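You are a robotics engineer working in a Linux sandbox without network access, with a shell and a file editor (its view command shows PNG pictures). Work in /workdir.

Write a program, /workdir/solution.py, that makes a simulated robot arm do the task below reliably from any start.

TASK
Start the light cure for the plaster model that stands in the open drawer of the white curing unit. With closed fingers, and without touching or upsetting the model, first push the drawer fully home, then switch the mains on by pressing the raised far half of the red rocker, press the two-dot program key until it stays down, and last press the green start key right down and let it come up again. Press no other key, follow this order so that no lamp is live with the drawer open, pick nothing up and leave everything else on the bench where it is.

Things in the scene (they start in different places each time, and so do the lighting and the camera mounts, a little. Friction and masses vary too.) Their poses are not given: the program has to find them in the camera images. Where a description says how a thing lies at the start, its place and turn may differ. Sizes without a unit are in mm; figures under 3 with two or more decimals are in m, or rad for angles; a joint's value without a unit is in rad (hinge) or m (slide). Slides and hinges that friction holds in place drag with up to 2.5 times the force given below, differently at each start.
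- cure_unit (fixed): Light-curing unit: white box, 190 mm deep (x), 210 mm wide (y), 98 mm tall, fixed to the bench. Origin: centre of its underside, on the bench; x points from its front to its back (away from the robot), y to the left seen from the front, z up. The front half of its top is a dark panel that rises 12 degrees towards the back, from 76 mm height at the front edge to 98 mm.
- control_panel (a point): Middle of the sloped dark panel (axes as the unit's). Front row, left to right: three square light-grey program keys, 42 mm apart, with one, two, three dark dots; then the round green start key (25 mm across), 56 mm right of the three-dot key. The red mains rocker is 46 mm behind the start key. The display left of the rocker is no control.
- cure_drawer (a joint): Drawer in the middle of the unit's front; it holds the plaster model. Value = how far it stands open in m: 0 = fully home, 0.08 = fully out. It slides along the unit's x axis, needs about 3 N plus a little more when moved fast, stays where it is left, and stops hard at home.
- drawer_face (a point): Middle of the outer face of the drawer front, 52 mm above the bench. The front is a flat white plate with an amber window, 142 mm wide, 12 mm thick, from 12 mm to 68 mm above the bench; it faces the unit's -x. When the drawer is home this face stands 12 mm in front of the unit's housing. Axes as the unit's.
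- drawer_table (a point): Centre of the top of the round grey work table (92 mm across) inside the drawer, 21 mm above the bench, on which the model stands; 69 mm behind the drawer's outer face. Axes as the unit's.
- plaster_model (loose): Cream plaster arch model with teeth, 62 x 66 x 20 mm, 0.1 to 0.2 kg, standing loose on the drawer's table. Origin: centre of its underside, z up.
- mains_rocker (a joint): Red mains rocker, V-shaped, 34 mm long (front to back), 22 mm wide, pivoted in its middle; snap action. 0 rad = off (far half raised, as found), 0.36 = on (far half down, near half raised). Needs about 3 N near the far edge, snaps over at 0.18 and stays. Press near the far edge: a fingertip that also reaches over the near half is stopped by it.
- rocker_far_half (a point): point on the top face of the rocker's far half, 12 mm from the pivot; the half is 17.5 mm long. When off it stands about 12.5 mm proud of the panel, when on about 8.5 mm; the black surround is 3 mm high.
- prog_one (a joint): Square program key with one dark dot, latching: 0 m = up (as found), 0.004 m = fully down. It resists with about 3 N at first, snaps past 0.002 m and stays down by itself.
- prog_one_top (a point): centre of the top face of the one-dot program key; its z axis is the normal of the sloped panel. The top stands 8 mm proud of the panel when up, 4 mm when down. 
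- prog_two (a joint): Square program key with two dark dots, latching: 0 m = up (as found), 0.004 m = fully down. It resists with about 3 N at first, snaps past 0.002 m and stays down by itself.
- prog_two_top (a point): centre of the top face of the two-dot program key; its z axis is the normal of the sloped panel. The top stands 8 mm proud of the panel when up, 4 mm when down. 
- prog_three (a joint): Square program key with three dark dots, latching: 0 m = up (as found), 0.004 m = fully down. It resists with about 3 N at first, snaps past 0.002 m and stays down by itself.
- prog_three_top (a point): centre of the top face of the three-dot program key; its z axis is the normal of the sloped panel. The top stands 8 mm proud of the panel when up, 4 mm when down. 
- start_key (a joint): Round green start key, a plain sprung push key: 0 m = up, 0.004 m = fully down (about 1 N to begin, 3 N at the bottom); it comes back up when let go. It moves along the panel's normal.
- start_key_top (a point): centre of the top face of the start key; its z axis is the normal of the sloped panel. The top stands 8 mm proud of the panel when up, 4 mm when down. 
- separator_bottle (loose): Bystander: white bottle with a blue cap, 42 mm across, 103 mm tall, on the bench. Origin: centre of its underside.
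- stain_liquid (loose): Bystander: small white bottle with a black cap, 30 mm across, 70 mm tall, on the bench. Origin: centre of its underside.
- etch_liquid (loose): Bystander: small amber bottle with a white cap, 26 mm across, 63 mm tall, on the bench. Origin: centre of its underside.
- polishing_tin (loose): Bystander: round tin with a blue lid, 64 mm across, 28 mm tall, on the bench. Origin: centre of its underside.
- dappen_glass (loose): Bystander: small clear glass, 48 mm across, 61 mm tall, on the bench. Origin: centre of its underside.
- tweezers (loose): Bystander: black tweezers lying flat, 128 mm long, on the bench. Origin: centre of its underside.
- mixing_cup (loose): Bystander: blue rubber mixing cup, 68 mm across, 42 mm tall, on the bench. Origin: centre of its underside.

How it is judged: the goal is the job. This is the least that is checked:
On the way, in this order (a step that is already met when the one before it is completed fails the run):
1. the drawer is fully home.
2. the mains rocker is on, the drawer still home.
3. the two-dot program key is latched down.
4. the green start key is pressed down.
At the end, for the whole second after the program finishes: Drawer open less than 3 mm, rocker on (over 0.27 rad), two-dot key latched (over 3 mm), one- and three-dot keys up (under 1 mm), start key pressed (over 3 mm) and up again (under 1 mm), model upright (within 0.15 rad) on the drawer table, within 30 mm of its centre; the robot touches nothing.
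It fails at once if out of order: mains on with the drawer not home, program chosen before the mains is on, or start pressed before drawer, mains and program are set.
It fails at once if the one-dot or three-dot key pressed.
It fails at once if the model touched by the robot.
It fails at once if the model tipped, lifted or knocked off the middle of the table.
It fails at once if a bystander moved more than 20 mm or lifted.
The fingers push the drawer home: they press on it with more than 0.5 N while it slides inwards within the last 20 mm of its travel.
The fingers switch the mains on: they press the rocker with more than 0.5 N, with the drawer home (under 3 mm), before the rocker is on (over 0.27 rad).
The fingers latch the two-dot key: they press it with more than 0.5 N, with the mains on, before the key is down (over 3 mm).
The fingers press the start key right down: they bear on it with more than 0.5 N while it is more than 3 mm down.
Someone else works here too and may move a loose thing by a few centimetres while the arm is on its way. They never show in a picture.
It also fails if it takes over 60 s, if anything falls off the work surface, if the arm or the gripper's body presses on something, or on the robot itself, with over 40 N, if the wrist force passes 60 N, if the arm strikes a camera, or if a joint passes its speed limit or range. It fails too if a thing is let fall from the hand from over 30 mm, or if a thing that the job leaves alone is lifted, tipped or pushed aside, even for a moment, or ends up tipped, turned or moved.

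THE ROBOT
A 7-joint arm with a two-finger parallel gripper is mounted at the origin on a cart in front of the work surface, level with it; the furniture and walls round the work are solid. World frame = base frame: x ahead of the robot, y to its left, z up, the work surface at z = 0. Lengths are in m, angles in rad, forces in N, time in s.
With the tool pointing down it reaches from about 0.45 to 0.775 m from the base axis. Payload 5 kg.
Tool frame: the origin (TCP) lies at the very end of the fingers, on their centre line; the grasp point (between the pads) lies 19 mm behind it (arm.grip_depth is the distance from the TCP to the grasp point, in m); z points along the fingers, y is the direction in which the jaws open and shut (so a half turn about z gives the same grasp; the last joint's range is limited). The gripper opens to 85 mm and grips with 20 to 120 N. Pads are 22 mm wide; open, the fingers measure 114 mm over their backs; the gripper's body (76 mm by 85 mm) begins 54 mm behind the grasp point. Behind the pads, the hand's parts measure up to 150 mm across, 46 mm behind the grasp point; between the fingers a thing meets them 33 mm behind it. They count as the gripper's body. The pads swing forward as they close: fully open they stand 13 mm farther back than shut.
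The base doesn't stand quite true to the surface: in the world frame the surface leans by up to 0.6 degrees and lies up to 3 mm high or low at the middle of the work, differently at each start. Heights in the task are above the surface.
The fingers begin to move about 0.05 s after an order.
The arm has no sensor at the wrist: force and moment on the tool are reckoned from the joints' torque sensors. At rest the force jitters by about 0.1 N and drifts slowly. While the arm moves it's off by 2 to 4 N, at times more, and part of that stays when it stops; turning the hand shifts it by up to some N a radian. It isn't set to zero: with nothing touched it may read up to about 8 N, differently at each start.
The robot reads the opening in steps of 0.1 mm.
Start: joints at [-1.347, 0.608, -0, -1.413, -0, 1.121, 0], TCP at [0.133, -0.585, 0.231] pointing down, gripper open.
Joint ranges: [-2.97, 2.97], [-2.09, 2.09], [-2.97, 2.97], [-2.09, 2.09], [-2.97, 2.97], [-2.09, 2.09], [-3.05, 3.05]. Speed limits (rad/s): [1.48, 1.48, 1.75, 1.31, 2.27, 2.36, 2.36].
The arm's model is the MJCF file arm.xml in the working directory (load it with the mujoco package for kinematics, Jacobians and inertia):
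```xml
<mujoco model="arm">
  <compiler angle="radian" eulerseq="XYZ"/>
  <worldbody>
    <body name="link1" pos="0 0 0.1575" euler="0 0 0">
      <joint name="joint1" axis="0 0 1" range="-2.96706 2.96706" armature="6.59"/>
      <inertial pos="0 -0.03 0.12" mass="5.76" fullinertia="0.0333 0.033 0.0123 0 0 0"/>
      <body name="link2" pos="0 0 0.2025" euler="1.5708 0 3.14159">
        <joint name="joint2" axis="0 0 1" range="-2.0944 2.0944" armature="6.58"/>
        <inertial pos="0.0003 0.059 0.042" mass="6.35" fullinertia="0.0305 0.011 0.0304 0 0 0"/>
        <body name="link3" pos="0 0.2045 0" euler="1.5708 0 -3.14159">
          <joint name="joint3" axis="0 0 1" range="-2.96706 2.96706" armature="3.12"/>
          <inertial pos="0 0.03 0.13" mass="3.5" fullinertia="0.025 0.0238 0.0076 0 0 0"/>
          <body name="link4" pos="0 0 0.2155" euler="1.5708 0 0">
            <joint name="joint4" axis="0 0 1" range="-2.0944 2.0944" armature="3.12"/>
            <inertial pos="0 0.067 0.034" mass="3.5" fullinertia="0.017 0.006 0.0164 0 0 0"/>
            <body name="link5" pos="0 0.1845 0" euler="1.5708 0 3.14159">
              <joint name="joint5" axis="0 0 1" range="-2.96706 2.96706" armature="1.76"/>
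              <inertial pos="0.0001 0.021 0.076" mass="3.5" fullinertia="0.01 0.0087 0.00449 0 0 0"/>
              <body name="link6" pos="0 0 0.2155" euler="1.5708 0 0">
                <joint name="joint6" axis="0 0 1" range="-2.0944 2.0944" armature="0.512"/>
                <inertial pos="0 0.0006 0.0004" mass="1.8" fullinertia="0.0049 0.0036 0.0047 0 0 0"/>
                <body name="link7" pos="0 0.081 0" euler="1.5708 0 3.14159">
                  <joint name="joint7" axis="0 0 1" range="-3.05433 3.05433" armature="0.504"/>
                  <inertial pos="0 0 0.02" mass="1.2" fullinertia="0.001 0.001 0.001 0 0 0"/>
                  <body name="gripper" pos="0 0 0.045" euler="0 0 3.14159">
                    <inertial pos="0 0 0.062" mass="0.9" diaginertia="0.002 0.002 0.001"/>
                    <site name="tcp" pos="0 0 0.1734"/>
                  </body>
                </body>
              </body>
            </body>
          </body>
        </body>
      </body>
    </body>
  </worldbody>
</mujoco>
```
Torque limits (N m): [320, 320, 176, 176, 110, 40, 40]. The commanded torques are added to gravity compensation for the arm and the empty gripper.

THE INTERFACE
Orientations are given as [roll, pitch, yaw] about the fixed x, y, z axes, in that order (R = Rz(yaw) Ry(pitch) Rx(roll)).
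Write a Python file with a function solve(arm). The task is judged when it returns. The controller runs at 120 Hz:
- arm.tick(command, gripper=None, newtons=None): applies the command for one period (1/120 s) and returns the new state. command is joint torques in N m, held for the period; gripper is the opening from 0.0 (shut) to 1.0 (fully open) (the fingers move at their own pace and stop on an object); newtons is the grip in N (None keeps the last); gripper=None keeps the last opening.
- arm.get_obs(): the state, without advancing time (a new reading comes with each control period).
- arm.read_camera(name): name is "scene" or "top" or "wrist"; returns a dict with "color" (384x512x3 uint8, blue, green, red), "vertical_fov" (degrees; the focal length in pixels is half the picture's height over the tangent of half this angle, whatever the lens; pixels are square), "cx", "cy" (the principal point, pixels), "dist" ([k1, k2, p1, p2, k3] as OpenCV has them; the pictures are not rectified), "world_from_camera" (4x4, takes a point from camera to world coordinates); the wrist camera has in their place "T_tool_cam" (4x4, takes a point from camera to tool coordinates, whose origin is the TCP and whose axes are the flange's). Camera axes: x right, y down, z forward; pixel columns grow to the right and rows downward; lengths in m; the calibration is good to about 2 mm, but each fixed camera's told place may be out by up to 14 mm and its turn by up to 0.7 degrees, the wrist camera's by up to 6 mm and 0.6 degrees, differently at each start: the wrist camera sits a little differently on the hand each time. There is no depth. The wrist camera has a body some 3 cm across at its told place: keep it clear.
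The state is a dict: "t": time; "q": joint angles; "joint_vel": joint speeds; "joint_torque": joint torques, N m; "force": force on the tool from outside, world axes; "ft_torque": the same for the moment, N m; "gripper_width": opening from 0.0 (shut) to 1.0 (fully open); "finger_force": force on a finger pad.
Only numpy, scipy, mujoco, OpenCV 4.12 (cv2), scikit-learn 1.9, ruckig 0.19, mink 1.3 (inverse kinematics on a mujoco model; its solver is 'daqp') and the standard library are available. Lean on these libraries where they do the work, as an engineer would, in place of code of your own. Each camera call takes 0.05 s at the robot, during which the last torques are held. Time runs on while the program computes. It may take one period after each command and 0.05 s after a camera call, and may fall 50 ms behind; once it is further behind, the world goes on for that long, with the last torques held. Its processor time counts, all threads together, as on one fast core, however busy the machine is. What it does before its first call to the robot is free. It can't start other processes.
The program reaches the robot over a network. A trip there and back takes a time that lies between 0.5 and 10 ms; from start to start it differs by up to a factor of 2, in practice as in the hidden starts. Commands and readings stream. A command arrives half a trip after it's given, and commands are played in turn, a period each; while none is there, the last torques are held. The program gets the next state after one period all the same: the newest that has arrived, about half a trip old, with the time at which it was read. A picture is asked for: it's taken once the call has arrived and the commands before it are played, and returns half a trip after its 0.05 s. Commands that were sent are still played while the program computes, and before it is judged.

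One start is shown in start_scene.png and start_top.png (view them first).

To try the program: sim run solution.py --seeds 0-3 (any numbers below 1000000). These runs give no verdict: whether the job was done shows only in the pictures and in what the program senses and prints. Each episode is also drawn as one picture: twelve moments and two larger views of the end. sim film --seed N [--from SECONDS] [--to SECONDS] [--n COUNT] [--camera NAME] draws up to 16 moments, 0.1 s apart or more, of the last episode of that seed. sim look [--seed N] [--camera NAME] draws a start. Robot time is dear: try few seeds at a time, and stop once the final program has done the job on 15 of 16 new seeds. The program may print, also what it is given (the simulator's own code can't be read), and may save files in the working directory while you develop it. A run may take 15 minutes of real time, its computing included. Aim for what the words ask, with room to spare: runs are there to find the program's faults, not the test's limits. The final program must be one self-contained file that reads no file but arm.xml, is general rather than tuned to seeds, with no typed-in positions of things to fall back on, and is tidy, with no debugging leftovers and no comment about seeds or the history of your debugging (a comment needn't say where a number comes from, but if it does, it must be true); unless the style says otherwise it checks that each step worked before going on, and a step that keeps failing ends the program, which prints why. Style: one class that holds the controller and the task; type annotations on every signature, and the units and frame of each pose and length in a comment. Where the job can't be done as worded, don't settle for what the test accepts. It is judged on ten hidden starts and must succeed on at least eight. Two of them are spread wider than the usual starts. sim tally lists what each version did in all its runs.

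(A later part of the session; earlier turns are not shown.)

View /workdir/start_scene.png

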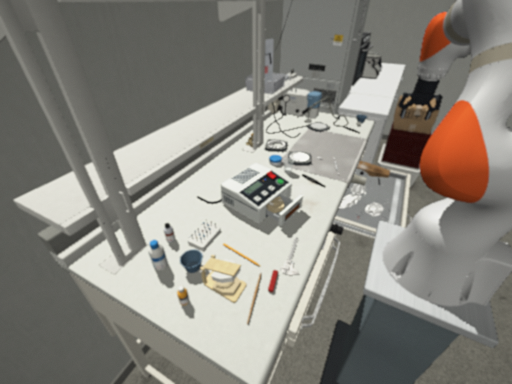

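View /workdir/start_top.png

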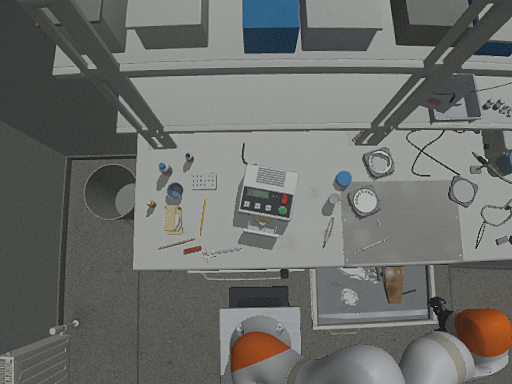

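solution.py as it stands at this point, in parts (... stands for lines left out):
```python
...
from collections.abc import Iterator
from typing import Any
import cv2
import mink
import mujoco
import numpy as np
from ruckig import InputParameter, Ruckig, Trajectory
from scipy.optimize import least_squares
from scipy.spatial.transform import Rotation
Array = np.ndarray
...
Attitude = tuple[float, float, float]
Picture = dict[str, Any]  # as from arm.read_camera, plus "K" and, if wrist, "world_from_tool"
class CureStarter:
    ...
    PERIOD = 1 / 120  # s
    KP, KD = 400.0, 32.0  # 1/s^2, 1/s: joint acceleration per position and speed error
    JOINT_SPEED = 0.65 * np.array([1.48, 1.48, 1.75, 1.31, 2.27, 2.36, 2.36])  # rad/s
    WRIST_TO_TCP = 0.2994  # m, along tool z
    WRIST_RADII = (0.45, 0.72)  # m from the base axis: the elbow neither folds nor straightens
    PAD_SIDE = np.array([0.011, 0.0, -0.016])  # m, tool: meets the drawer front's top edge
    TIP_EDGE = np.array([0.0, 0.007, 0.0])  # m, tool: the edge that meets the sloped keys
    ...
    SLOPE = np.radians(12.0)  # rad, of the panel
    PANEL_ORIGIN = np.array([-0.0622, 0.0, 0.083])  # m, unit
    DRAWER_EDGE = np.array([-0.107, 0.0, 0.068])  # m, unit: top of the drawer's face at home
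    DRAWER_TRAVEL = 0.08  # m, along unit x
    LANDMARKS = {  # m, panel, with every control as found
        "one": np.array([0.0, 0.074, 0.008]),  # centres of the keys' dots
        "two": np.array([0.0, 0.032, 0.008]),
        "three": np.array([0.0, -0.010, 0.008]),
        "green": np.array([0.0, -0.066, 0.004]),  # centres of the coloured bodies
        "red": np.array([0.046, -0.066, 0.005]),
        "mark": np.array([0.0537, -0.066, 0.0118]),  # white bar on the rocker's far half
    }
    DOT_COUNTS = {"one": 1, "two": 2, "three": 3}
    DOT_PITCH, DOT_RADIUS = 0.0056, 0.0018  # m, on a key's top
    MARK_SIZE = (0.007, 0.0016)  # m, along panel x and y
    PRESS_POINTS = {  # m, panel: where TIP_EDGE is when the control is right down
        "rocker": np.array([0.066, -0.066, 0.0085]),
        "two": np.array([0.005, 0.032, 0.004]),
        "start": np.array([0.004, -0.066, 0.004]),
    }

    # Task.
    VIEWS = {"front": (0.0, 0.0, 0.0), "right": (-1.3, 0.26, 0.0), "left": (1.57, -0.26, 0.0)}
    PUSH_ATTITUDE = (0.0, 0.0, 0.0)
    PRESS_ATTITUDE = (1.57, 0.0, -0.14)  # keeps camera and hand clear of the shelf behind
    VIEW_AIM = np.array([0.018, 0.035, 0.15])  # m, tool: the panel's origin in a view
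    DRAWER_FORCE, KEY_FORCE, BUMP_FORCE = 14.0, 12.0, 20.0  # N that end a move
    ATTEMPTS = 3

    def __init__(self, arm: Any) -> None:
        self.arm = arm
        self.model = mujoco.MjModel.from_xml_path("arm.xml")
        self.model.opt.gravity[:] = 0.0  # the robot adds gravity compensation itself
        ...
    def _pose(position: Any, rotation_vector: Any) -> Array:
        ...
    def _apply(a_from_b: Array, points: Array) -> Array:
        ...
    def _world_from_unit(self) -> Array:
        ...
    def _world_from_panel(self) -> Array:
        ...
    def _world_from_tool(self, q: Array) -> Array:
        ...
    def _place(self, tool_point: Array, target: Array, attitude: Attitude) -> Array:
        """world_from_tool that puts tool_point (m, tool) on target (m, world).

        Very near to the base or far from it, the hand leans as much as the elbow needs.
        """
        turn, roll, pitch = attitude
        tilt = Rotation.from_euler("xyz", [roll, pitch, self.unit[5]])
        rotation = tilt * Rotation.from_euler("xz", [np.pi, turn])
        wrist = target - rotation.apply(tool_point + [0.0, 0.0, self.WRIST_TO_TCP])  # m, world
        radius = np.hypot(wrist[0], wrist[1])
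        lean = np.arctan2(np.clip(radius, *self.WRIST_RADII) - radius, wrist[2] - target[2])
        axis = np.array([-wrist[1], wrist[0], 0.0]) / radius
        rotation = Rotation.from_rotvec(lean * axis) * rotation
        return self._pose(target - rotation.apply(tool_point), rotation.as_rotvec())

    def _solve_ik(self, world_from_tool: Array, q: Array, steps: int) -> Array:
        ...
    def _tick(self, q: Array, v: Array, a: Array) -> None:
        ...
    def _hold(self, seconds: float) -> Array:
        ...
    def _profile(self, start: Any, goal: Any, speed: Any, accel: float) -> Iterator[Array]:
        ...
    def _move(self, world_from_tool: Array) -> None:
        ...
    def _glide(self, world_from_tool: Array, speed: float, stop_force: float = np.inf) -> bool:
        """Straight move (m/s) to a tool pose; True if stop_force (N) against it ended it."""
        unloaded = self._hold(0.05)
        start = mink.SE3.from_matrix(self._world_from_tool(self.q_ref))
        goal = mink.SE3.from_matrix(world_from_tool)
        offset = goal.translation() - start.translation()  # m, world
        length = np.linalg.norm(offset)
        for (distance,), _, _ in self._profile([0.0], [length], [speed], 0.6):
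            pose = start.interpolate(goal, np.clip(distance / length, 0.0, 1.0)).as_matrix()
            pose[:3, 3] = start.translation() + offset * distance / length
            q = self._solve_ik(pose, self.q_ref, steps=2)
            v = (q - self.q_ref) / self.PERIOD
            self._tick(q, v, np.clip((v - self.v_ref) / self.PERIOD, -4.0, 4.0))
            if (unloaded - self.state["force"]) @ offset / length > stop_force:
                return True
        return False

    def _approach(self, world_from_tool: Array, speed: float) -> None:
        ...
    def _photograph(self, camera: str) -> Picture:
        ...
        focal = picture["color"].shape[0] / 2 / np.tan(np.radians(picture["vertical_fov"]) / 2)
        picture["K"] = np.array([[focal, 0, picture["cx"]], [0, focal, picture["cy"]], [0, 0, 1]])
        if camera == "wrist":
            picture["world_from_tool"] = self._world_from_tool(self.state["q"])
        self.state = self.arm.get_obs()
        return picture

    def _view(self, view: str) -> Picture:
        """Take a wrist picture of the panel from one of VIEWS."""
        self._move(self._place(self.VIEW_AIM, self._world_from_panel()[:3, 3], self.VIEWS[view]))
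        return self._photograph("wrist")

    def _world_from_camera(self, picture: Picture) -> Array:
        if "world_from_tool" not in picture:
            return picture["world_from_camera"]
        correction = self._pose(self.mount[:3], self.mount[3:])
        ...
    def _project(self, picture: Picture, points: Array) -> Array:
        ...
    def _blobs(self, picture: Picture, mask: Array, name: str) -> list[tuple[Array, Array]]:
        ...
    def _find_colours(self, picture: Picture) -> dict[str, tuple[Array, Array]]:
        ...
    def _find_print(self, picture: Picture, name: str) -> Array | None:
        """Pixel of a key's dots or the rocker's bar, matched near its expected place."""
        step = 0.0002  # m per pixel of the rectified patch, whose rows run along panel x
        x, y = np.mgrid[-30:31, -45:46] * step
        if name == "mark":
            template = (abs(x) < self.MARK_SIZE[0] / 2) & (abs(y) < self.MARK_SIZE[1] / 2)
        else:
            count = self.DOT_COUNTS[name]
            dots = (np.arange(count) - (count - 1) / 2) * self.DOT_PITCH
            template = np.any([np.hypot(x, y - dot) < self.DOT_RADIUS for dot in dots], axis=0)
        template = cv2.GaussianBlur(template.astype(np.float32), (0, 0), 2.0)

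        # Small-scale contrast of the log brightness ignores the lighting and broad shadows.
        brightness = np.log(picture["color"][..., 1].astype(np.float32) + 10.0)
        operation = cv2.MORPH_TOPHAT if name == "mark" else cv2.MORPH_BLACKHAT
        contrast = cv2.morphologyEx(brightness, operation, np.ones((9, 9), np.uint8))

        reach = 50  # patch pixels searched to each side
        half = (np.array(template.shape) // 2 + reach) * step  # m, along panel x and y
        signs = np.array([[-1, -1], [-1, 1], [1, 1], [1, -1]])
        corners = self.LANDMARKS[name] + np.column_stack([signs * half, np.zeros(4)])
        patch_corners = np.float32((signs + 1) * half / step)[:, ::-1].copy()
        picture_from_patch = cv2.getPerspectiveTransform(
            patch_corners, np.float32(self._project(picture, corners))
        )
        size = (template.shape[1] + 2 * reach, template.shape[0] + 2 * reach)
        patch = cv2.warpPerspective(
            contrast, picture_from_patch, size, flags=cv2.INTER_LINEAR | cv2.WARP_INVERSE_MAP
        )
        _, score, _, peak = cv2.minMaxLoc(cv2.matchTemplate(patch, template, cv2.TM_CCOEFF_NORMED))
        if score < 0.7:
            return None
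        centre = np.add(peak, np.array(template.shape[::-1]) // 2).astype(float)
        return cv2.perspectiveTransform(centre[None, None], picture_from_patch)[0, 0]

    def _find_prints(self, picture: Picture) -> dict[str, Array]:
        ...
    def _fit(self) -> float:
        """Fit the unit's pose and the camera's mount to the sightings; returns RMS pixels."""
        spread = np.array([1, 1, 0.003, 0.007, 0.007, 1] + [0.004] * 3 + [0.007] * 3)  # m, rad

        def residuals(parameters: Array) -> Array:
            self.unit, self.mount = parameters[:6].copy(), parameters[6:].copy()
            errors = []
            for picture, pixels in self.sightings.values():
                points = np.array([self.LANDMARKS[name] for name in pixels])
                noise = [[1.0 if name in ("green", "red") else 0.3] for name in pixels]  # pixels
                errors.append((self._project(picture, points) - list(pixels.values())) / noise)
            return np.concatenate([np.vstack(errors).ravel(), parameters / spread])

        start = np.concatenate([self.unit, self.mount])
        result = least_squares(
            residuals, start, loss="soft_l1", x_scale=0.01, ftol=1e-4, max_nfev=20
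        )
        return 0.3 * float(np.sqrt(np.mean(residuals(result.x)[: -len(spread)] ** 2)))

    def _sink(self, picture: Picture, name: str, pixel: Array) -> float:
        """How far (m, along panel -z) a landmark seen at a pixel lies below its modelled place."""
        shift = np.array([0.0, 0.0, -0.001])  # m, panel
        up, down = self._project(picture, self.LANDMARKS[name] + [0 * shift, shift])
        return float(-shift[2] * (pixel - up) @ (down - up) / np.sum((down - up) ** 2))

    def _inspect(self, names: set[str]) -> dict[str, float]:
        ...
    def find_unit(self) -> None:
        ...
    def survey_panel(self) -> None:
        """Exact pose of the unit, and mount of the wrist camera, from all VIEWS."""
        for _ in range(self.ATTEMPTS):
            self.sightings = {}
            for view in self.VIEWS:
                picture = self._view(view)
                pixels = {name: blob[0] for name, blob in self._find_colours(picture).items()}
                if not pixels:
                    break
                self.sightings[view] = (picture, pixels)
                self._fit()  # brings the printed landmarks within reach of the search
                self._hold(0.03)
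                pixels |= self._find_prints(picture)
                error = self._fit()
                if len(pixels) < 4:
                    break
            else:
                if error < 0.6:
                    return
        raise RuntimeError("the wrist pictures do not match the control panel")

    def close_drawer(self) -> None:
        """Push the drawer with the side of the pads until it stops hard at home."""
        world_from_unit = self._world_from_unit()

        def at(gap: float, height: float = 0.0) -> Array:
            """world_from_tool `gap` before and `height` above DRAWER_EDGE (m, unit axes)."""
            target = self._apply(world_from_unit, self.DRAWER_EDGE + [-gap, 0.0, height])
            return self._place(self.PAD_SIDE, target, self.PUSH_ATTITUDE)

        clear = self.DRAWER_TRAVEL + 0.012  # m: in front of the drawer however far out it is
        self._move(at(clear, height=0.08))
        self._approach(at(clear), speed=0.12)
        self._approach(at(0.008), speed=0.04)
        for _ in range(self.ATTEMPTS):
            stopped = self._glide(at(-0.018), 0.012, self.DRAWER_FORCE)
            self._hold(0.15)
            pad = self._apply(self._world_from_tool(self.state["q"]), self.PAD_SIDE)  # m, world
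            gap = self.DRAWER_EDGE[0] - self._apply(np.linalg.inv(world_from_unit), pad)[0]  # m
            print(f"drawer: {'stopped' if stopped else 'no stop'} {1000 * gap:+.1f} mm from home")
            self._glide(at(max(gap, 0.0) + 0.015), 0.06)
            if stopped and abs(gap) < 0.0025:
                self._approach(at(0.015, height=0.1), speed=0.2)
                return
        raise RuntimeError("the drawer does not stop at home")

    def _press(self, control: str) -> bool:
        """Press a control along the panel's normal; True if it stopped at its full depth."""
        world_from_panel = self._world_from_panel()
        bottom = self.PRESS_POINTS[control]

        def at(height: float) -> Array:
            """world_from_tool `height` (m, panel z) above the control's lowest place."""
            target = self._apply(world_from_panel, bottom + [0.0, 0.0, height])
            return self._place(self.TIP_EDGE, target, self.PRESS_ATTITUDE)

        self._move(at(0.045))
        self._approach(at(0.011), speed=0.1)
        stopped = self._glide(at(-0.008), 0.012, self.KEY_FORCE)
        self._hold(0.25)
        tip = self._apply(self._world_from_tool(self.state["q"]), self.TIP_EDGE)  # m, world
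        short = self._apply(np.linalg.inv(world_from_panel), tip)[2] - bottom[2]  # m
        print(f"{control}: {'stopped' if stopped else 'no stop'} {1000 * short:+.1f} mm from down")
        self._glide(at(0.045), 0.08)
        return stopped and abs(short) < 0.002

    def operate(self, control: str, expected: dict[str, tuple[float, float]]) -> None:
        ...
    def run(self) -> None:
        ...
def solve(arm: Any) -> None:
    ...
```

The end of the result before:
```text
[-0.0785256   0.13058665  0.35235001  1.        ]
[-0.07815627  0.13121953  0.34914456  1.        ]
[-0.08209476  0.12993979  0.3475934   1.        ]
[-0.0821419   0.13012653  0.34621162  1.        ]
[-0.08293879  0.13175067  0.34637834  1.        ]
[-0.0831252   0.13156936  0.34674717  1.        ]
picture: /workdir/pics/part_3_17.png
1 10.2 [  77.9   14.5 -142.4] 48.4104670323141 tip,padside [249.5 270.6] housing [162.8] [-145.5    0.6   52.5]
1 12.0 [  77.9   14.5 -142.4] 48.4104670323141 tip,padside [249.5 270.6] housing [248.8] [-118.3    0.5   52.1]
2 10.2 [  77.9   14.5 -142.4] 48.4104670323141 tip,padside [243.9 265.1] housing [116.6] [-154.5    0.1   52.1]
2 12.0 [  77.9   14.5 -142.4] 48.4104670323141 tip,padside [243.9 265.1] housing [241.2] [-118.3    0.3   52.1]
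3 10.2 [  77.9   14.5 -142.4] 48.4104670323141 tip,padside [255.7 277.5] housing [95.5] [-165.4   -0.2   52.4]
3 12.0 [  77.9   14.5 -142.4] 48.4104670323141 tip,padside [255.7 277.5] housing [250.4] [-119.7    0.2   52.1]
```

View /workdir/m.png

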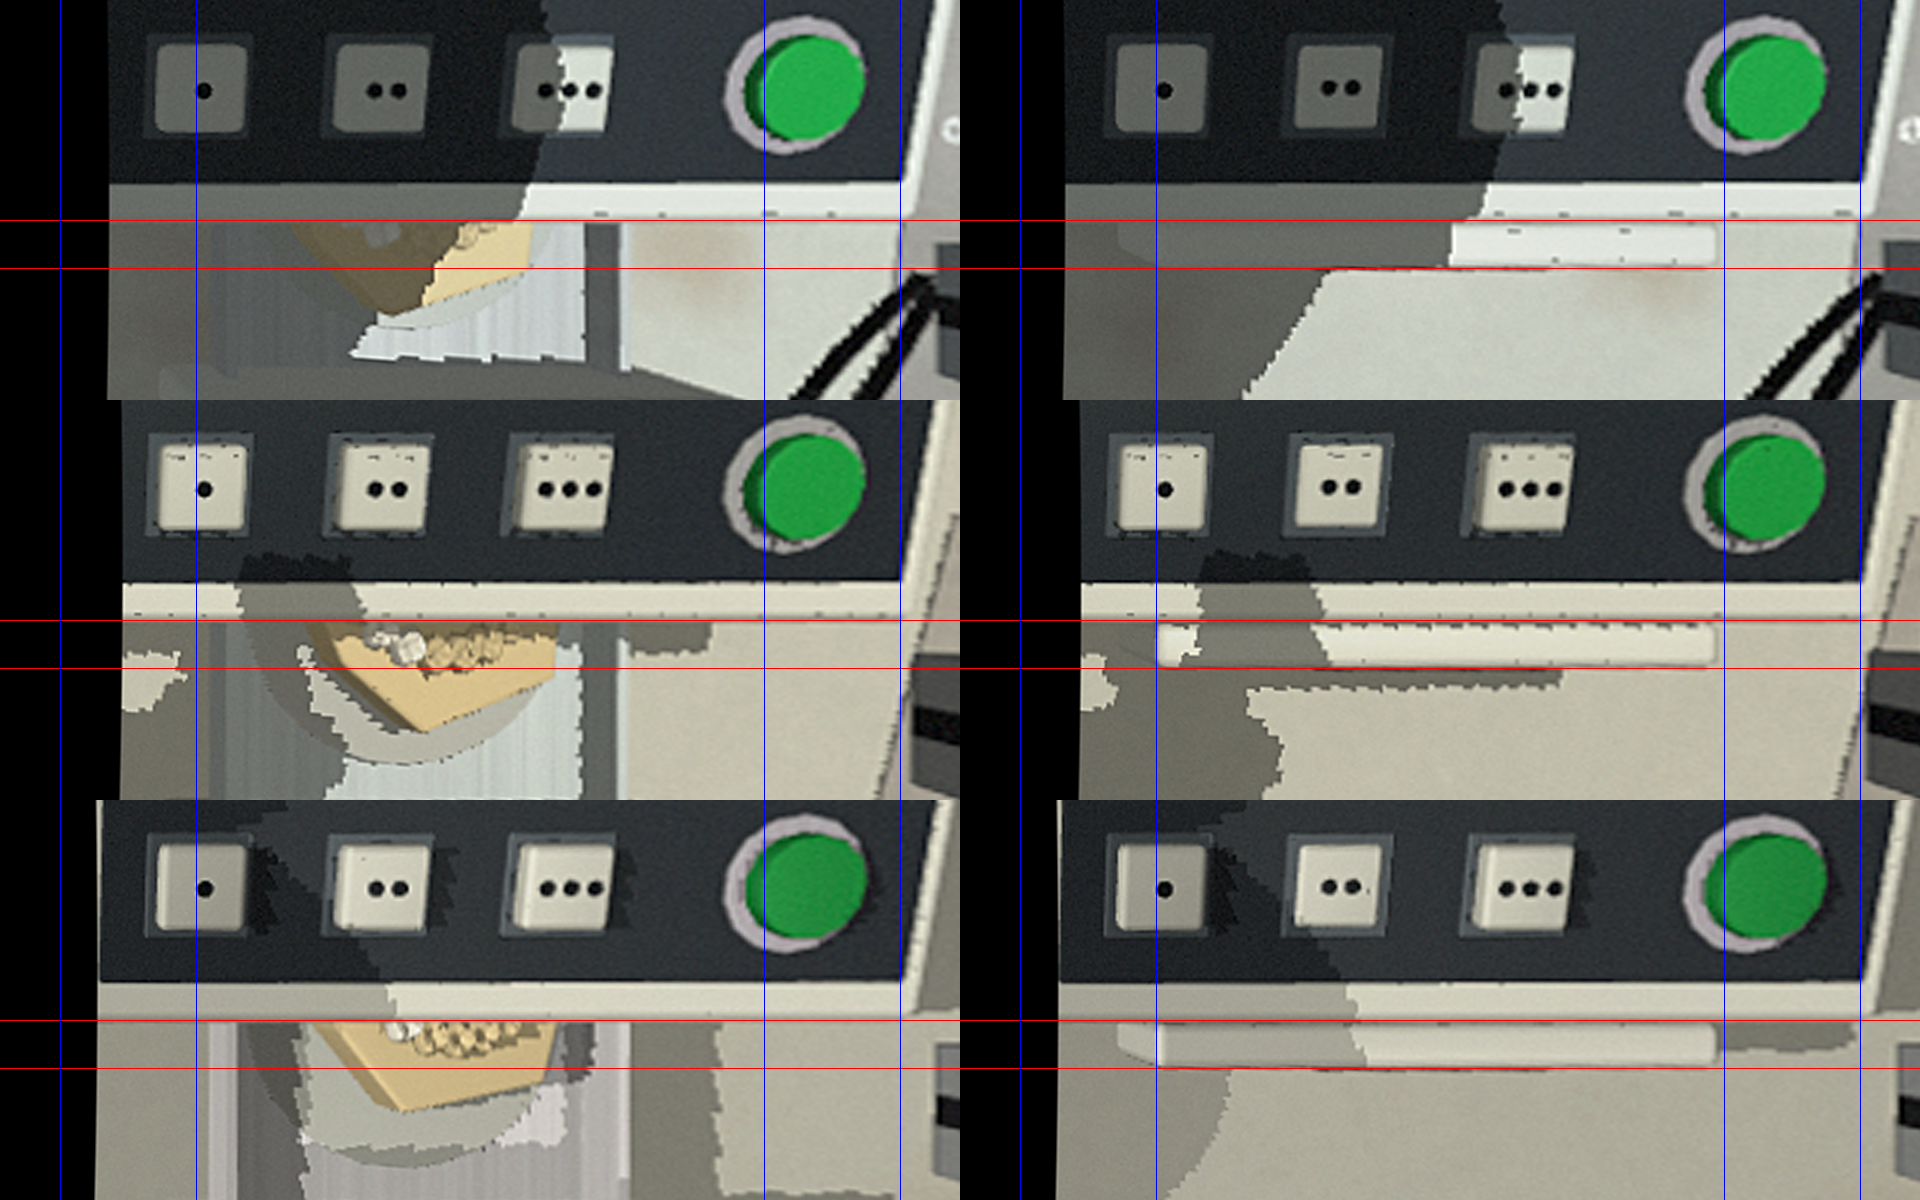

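```bash
cd /workdir; python - <<'E'
s=open('solution.py').read()
def rep(a,b):
    global s
    assert s.count(a)==1,a
    s=s.replace(a,b)
rep('''    def _view(self, view: str) -> Picture:
        """Take a wrist picture of the panel from one of VIEWS."""
        self._move(self._place(self.VIEW_AIM, self._world_from_panel()[:3, 3], self.VIEWS[view]))
''','''    def _view(self, view: str, attempt: int = 0) -> Picture:
        """Take a wrist picture of the panel from one of VIEWS."""
        aim = self.VIEW_AIM + attempt * self.VIEW_SHIFT  # m, tool
        self._move(self._place(aim, self._world_from_panel()[:3, 3], self.VIEWS[view]))
''')
rep('''    DRAWER_FORCE,''','''    VIEW_SHIFT = np.array([0.0, 0.025, 0.02])  # m, tool: per retry, to move glare and shadows
    DRAWER_FORCE,''')
rep('''        for _ in range(self.ATTEMPTS):
            self.sightings = {}
            for view in self.VIEWS:
                picture = self._view(view)
''','''        for attempt in range(self.ATTEMPTS):
            self.sightings = {}
            for view in self.VIEWS:
                picture = self._view(view, attempt)
''')
rep("    # Task.\n","    # Task. The views and attitudes are of type Attitude (rad, unit).\n")
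rep("# m per pixel of the rectified patch, whose rows run along panel x","# m per pixel of the rectified patch (down: panel x, right: panel y)")
rep('''        shift = np.array([0.0, 0.0, -0.001])  # m, panel
        up, down = self._project(picture, self.LANDMARKS[name] + [0 * shift, shift])
        return float(-shift[2] * (pixel - up) @ (down - up) / np.sum((down - up) ** 2))
''','''        probe = 0.004  # m, along panel -z
        up, down = self._project(picture, self.LANDMARKS[name] - [[0, 0, 0], [0, 0, probe]])
        return float(probe * (pixel - up) @ (down - up) / np.sum((down - up) ** 2))
''')
rep("unloaded = self._hold(0.05)","baseline = self._hold(0.05)  # N, world: the reading has an offset that wanders")
rep("(unloaded - self","(baseline - self")
rep("        length = np.linalg.norm(offset)\n","        length = np.linalg.norm(offset)  # m\n")
rep("radius = np.hypot(wrist[0], wrist[1])","radius = np.hypot(wrist[0], wrist[1])  # m, from the base axis")
rep("        bottom = self.PRESS_POINTS[control]\n","        bottom = self.PRESS_POINTS[control]  # m, panel\n")
rep("- bottom[2]  # m\n","- bottom[2]  # m, panel z\n")
rep('''            gap = self.DRAWER_EDGE[0] - self._apply(np.linalg.inv(world_from_unit), pad)[0]  # m
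''','''            # m, along unit x: how far the drawer still stands open
            gap = self.DRAWER_EDGE[0] - self._apply(np.linalg.inv(world_from_unit), pad)[0]
''')
rep('''            short = ''' if False else '''        short = self._apply(np.linalg.inv(world_from_panel), tip)[2] - bottom[2]  # m, panel z
''','''        short = self._apply(np.linalg.inv(world_from_panel), tip)[2] - bottom[2]  # m, panel z
''')
rep("if error < 0.6:","if error < 0.6:  # pixels")
rep('''        spread = np.array(''','''        # Expected departure of each parameter from zero: the fit's prior.
        spread = np.array(''')
open('solution.py','w').write(s)
E
awk 'length>100' solution.py; sim run solution.py --seeds 100-103
```

```text
seed 100: ran (31.59 s)
  peaks (forces smoothed over 0.04 s; joint_speed as a share of its limit): {'wrist_N': 24.21, 'joint_speed': 0.65}
  printed:
    drawer: stopped +0.2 mm from home
    rocker: stopped -1.1 mm from down
      sunk, mm: {'mark': 2.6}
    two: stopped -0.7 mm from down
      sunk, mm: {'one': 0.9, 'two': 4.1, 'three': -0.0}
    start: stopped -0.7 mm from down
      sunk, mm: {'green': 0.1, 'two': 4.6}
    The cure is started.
seed 101: ran (31.6 s)
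  peaks (forces smoothed over 0.04 s; joint_speed as a share of its limit): {'wrist_N': 24.49, 'joint_speed': 0.65}
  printed:
    drawer: stopped -0.1 mm from home
    rocker: stopped -0.7 mm from down
      sunk, mm: {'mark': 2.8}
    two: stopped -0.8 mm from down
      sunk, mm: {'one': 0.1, 'two': 4.2, 'three': -0.3}
    start: stopped -0.8 mm from down
      sunk, mm: {'green': -0.3, 'two': 4.2}
    The cure is started.
seed 102: ran (31.28 s)
  peaks (forces smoothed over 0.04 s; joint_speed as a share of its limit): {'wrist_N': 23.43, 'joint_speed': 0.65}
  printed:
    drawer: stopped +0.1 mm from home
    rocker: stopped -0.8 mm from down
      sunk, mm: {'mark': 3.0}
    two: stopped -0.4 mm from down
      sunk, mm: {'one': -0.7, 'two': 4.5, 'three': 0.2}
    start: stopped -0.6 mm from down
      sunk, mm: {'green': 0.1, 'two': 4.5}
    The cure is started.
seed 103: ran (31.17 s)
  peaks (forces smoothed over 0.04 s; joint_speed as a share of its limit): {'wrist_N': 25.45, 'joint_speed': 0.65}
  printed:
    drawer: stopped -0.1 mm from home
    rocker: stopped -0.5 mm from down
      sunk, mm: {'mark': 2.6}
    two: stopped -0.4 mm from down
      sunk, mm: {'one': 0.4, 'two': 4.3, 'three': 0.3}
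    start: stopped -0.4 mm from down
      sunk, mm: {'green': 0.1, 'two': 3.8}
    The cure is started.
seed 100 drawn, picture: /workdir/pics/film_10_100.png
seed 101 drawn, picture: /workdir/pics/film_10_101.png
seed 102 drawn, picture: /workdir/pics/film_10_102.png
seed 103 drawn, picture: /workdir/pics/film_10_103.png
4 run
```

```bash
cd /workdir; sim run solution.py --seeds 104-109
```

View /workdir/pics/film_10_100.png

```text
seed 104: ran (31.58 s)
  peaks (forces smoothed over 0.04 s; joint_speed as a share of its limit): {'wrist_N': 24.74, 'joint_speed': 0.65}
  printed:
    drawer: stopped +0.3 mm from home
    rocker: stopped -0.4 mm from down
      sunk, mm: {'mark': 2.8}
    two: stopped -0.1 mm from down
      sunk, mm: {'one': -0.0, 'two': 4.3, 'three': -0.1}
    start: stopped -0.1 mm from down
      sunk, mm: {'green': 0.0, 'two': 4.3}
    The cure is started.
seed 105: ran (31.62 s)
  peaks (forces smoothed over 0.04 s; joint_speed as a share of its limit): {'wrist_N': 23.7, 'joint_speed': 0.65}
  printed:
    drawer: stopped +0.1 mm from home
    rocker: stopped -1.0 mm from down
      sunk, mm: {'mark': 2.9}
    two: stopped -1.0 mm from down
      sunk, mm: {'one': 0.1, 'two': 4.0, 'three': 0.0}
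    start: stopped -0.7 mm from down
      sunk, mm: {'green': 0.0, 'two': 4.0}
    The cure is started.
seed 106: ran (31.71 s)
  peaks (forces smoothed over 0.04 s; joint_speed as a share of its limit): {'wrist_N': 26.46, 'joint_speed': 0.65}
  printed:
    drawer: stopped -0.1 mm from home
    rocker: stopped -0.9 mm from down
      sunk, mm: {'mark': 2.7}
    two: stopped -0.9 mm from down
      sunk, mm: {'one': 0.5, 'two': 4.4, 'three': -0.2}
    start: stopped -0.9 mm from down
      sunk, mm: {'green': -0.2, 'two': 3.9}
    The cure is started.
seed 107: ran (31.23 s)
  peaks (forces smoothed over 0.04 s; joint_speed as a share of its limit): {'wrist_N': 22.65, 'joint_speed': 0.65}
  printed:
    drawer: stopped +0.3 mm from home
    rocker: stopped +0.2 mm from down
      sunk, mm: {'mark': 3.0}
    two: stopped +0.1 mm from down
      sunk, mm: {'one': 0.6, 'two': 4.0, 'three': 0.2}
    start: stopped +0.4 mm from down
      sunk, mm: {'green': -0.2, 'two': 4.0}
    The cure is started.
seed 108: ran (31.31 s)
  peaks (forces smoothed over 0.04 s; joint_speed as a share of its limit): {'wrist_N': 23.18, 'joint_speed': 0.65}
  printed:
    drawer: stopped -0.1 mm from home
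    rocker: stopped -0.6 mm from down
      sunk, mm: {'mark': 2.7}
    two: stopped -0.6 mm from down
      sunk, mm: {'one': 0.2, 'two': 3.8, 'three': 0.1}
    start: stopped -0.9 mm from down
      sunk, mm: {'green': -0.2, 'two': 3.8}
    The cure is started.
seed 109: ran (31.68 s)
  peaks (forces smoothed over 0.04 s; joint_speed as a share of its limit): {'wrist_N': 25.73, 'joint_speed': 0.65}
  printed:
    drawer: stopped +0.1 mm from home
    rocker: stopped -1.0 mm from down
      sunk, mm: {'mark': 2.9}
    two: stopped -0.8 mm from down
      sunk, mm: {'one': 0.8, 'two': 4.3, 'three': -0.2}
    start: stopped -0.9 mm from down
      sunk, mm: {'green': -0.0, 'two': 4.3}
    The cure is started.
seed 104 drawn, picture: /workdir/pics/film_16_104.png
seed 105 drawn, picture: /workdir/pics/film_16_105.png
seed 106 drawn, picture: /workdir/pics/film_16_106.png
seed 107 drawn, picture: /workdir/pics/film_16_107.png
seed 108 drawn, picture: /workdir/pics/film_16_108.png
seed 109 drawn, picture: /workdir/pics/film_16_109.png
6 run
```

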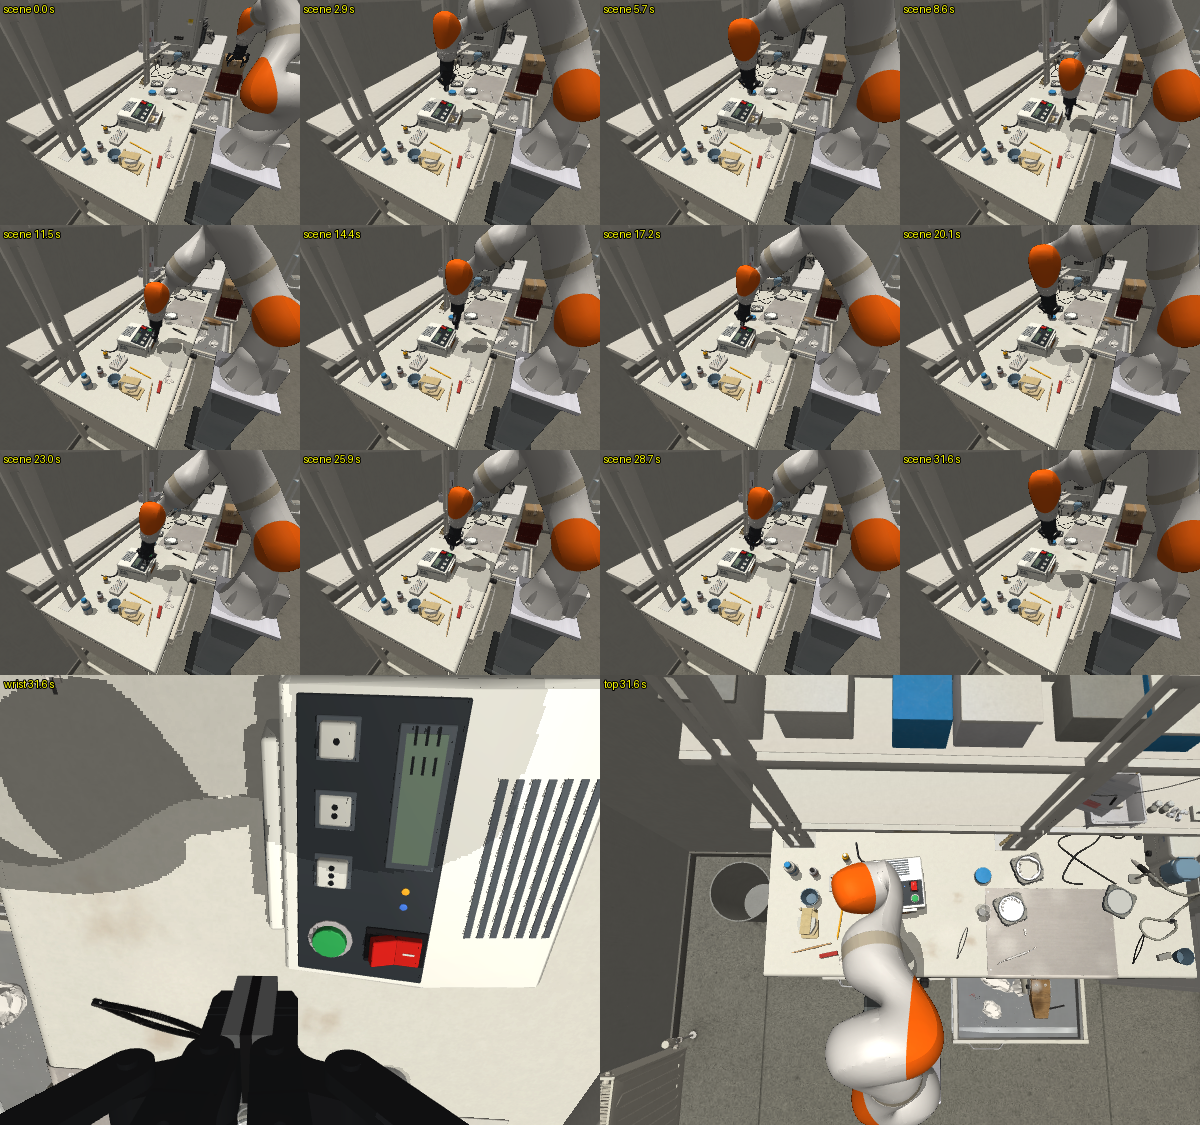

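```bash
cd /workdir; sim run solution.py --seeds 110-115; sim tally; python - <<'E'
import cv2,glob,numpy as np
rows=[];sc=[]
for s in range(100,116):
    im=cv2.imread(glob.glob(f'pics/film_*_{s}.png')[0]);rows.append(cv2.resize(im[675:,180:520],None,fx=.7,fy=.7,interpolation=cv2.INTER_AREA))
    sc.append(np.hstack([im[60:215,30:230],im[510:665,930:1130]]))
cv2.imwrite('m.png',np.vstack([np.hstack(rows[:8]),np.hstack(rows[8:])]))
cv2.imwrite('m2.png',cv2.resize(np.vstack([np.hstack(sc[i:i+4]) for i in range(0,16,4)]),None,fx=1.25,fy=1.25,interpolation=cv2.INTER_CUBIC))
E
```

View /workdir/m.png

View /workdir/m2.png

```text
seed 110: ran (31.78 s)
  peaks (forces smoothed over 0.04 s; joint_speed as a share of its limit): {'wrist_N': 26.71, 'joint_speed': 0.65}
  printed:
    drawer: stopped -0.0 mm from home
    rocker: stopped -0.3 mm from down
      sunk, mm: {'mark': 3.0}
    two: stopped -0.2 mm from down
      sunk, mm: {'one': 0.4, 'two': 4.0, 'three': -0.3}
    start: stopped -0.5 mm from down
      sunk, mm: {'green': -0.1, 'two': 4.0}
    The cure is started.
seed 111: ran (31.14 s)
  peaks (forces smoothed over 0.04 s; joint_speed as a share of its limit): {'wrist_N': 20.93, 'joint_speed': 0.65}
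  printed:
    drawer: stopped +0.2 mm from home
    rocker: stopped -0.0 mm from down
      sunk, mm: {'mark': 2.9}
    two: stopped +0.1 mm from down
      sunk, mm: {'one': 0.2, 'two': 4.2, 'three': 0.2}
    start: stopped +0.3 mm from down
      sunk, mm: {'green': 0.0, 'two': 4.2}
    The cure is started.
seed 112: ran (31.54 s)
  peaks (forces smoothed over 0.04 s; joint_speed as a share of its limit): {'wrist_N': 26.55, 'joint_speed': 0.65}
  printed:
    drawer: stopped -0.1 mm from home
    rocker: stopped -1.3 mm from down
      sunk, mm: {'mark': 2.9}
    two: stopped -1.2 mm from down
      sunk, mm: {'one': -0.3, 'two': 4.2, 'three': 0.3}
    start: stopped -1.2 mm from down
      sunk, mm: {'green': -0.1, 'two': 4.2}
    The cure is started.
seed 113: ran (31.24 s)
  peaks (forces smoothed over 0.04 s; joint_speed as a share of its limit): {'wrist_N': 22.35, 'joint_speed': 0.65}
  printed:
    drawer: stopped +0.2 mm from home
    rocker: stopped -0.7 mm from down
      sunk, mm: {'mark': 3.1}
    two: stopped -0.1 mm from down
      sunk, mm: {'one': 0.3, 'two': 3.8, 'three': 0.0}
    start: stopped -0.4 mm from down
      sunk, mm: {'green': 0.1, 'two': 4.3}
    The cure is started.
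seed 114: ran (31.62 s)
  peaks (forces smoothed over 0.04 s; joint_speed as a share of its limit): {'wrist_N': 25.29, 'joint_speed': 0.65}
  printed:
    drawer: stopped +0.1 mm from home
    rocker: stopped -0.4 mm from down
      sunk, mm: {'mark': 2.8}
    two: stopped -0.5 mm from down
      sunk, mm: {'one': -0.4, 'two': 4.3, 'three': -0.5}
    start: stopped -0.4 mm from down
      sunk, mm: {'green': -0.1, 'two': 4.3}
    The cure is started.
seed 115: ran (31.24 s)
  peaks (forces smoothed over 0.04 s; joint_speed as a share of its limit): {'wrist_N': 22.18, 'joint_speed': 0.65}
  printed:
    drawer: stopped +0.2 mm from home
    rocker: stopped -0.6 mm from down
      sunk, mm: {'mark': 2.7}
    two: stopped -0.3 mm from down
      sunk, mm: {'one': -0.3, 'two': 4.2, 'three': 0.0}
    start: stopped -0.3 mm from down
      sunk, mm: {'green': 0.0, 'two': 4.2}
    The cure is started.
seed 110 drawn, picture: /workdir/pics/film_22_110.png
seed 111 drawn, picture: /workdir/pics/film_22_111.png
seed 112 drawn, picture: /workdir/pics/film_22_112.png
seed 113 drawn, picture: /workdir/pics/film_22_113.png
seed 114 drawn, picture: /workdir/pics/film_22_114.png
seed 115 drawn, picture: /workdir/pics/film_22_115.png
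6 run
version 1, dev/probe0.py: 1 runs, on seeds 1; peak wrist force 0 N, highest fall 0 mm, largest shift of a thing to be left alone 0 mm
version 2, dev/probe1.py: 1 runs, on seeds 1; peak wrist force 3 N, highest fall 0 mm, largest shift of a thing to be left alone 0 mm
version 3, dev/run.py: 1 runs, on seeds 1; peak wrist force 30 N, highest fall 0 mm, largest shift of a thing to be left alone 0 mm
version 4, dev/run.py: 1 runs, on seeds 3; peak wrist force 24 N, highest fall 0 mm, largest shift of a thing to be left alone 0 mm
version 5, dev/run.py: 2 runs, on seeds 17,23; peak wrist force 25 N, highest fall 0 mm, largest shift of a thing to be left alone 0 mm
version 6, solution.py as it stands: 16 runs, on seeds 100-115; peak wrist force 27 N, highest fall 0 mm, largest shift of a thing to be left alone 0 mm
```

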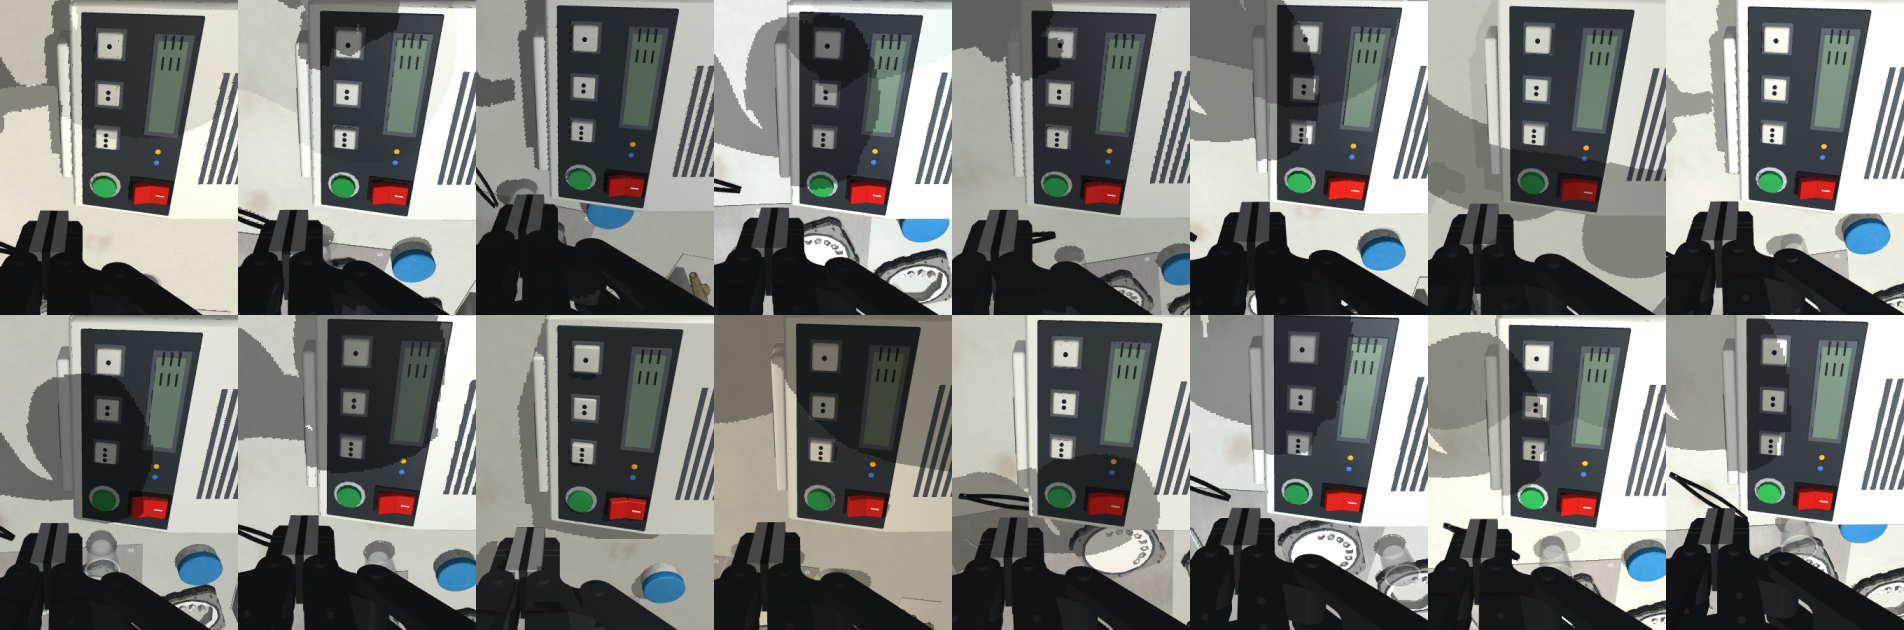

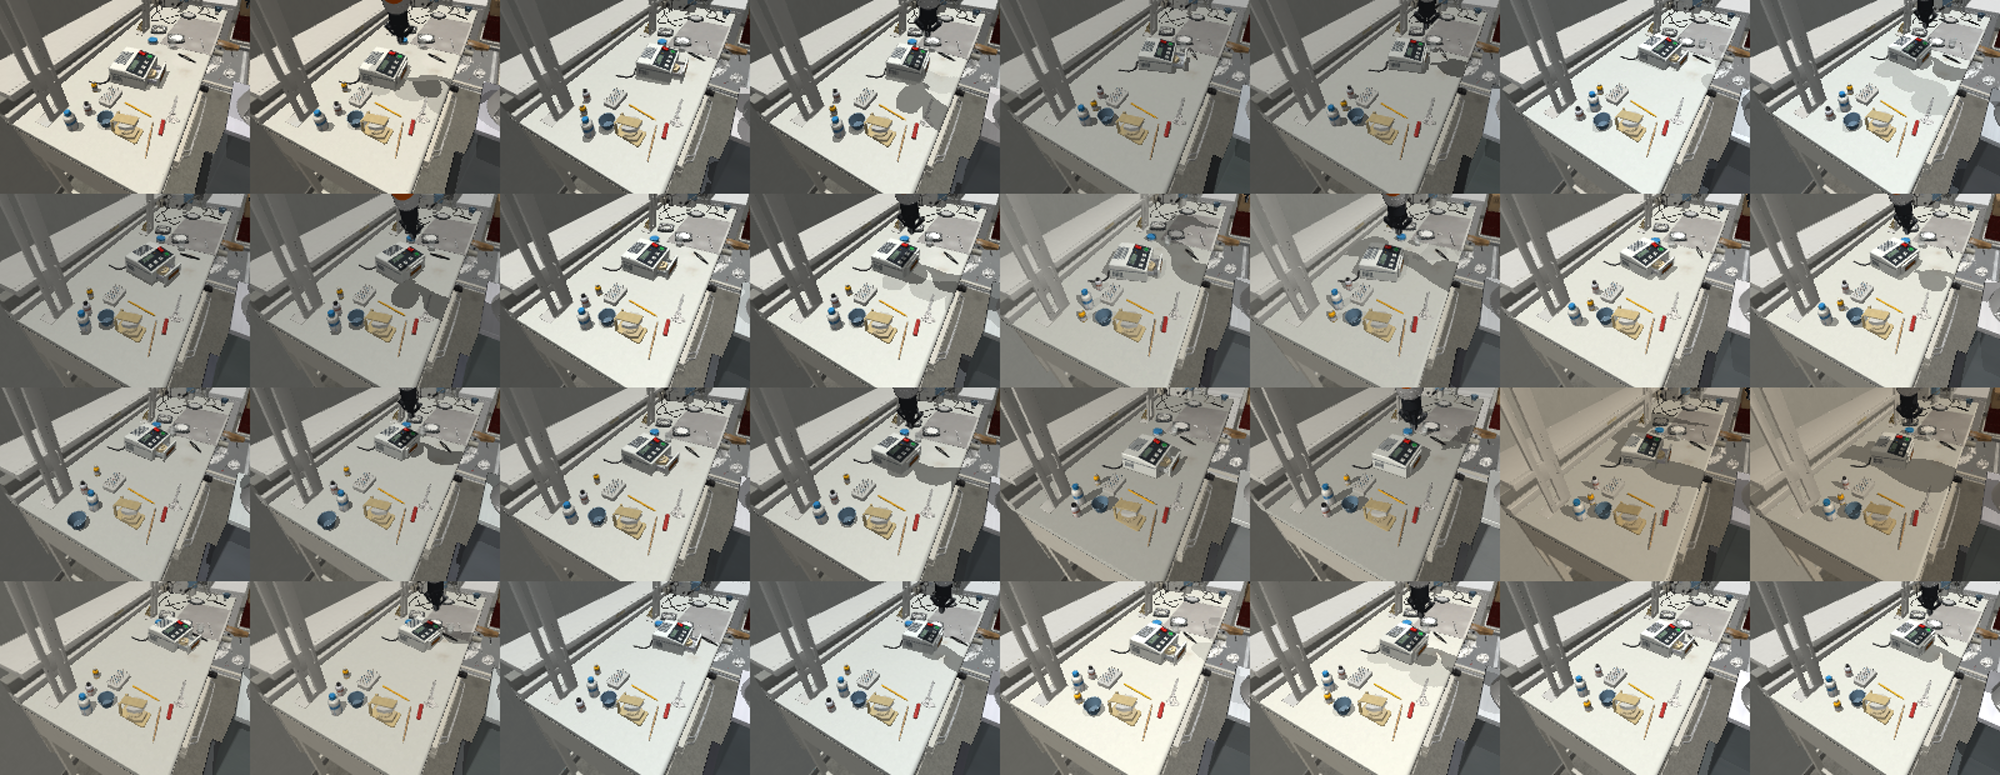

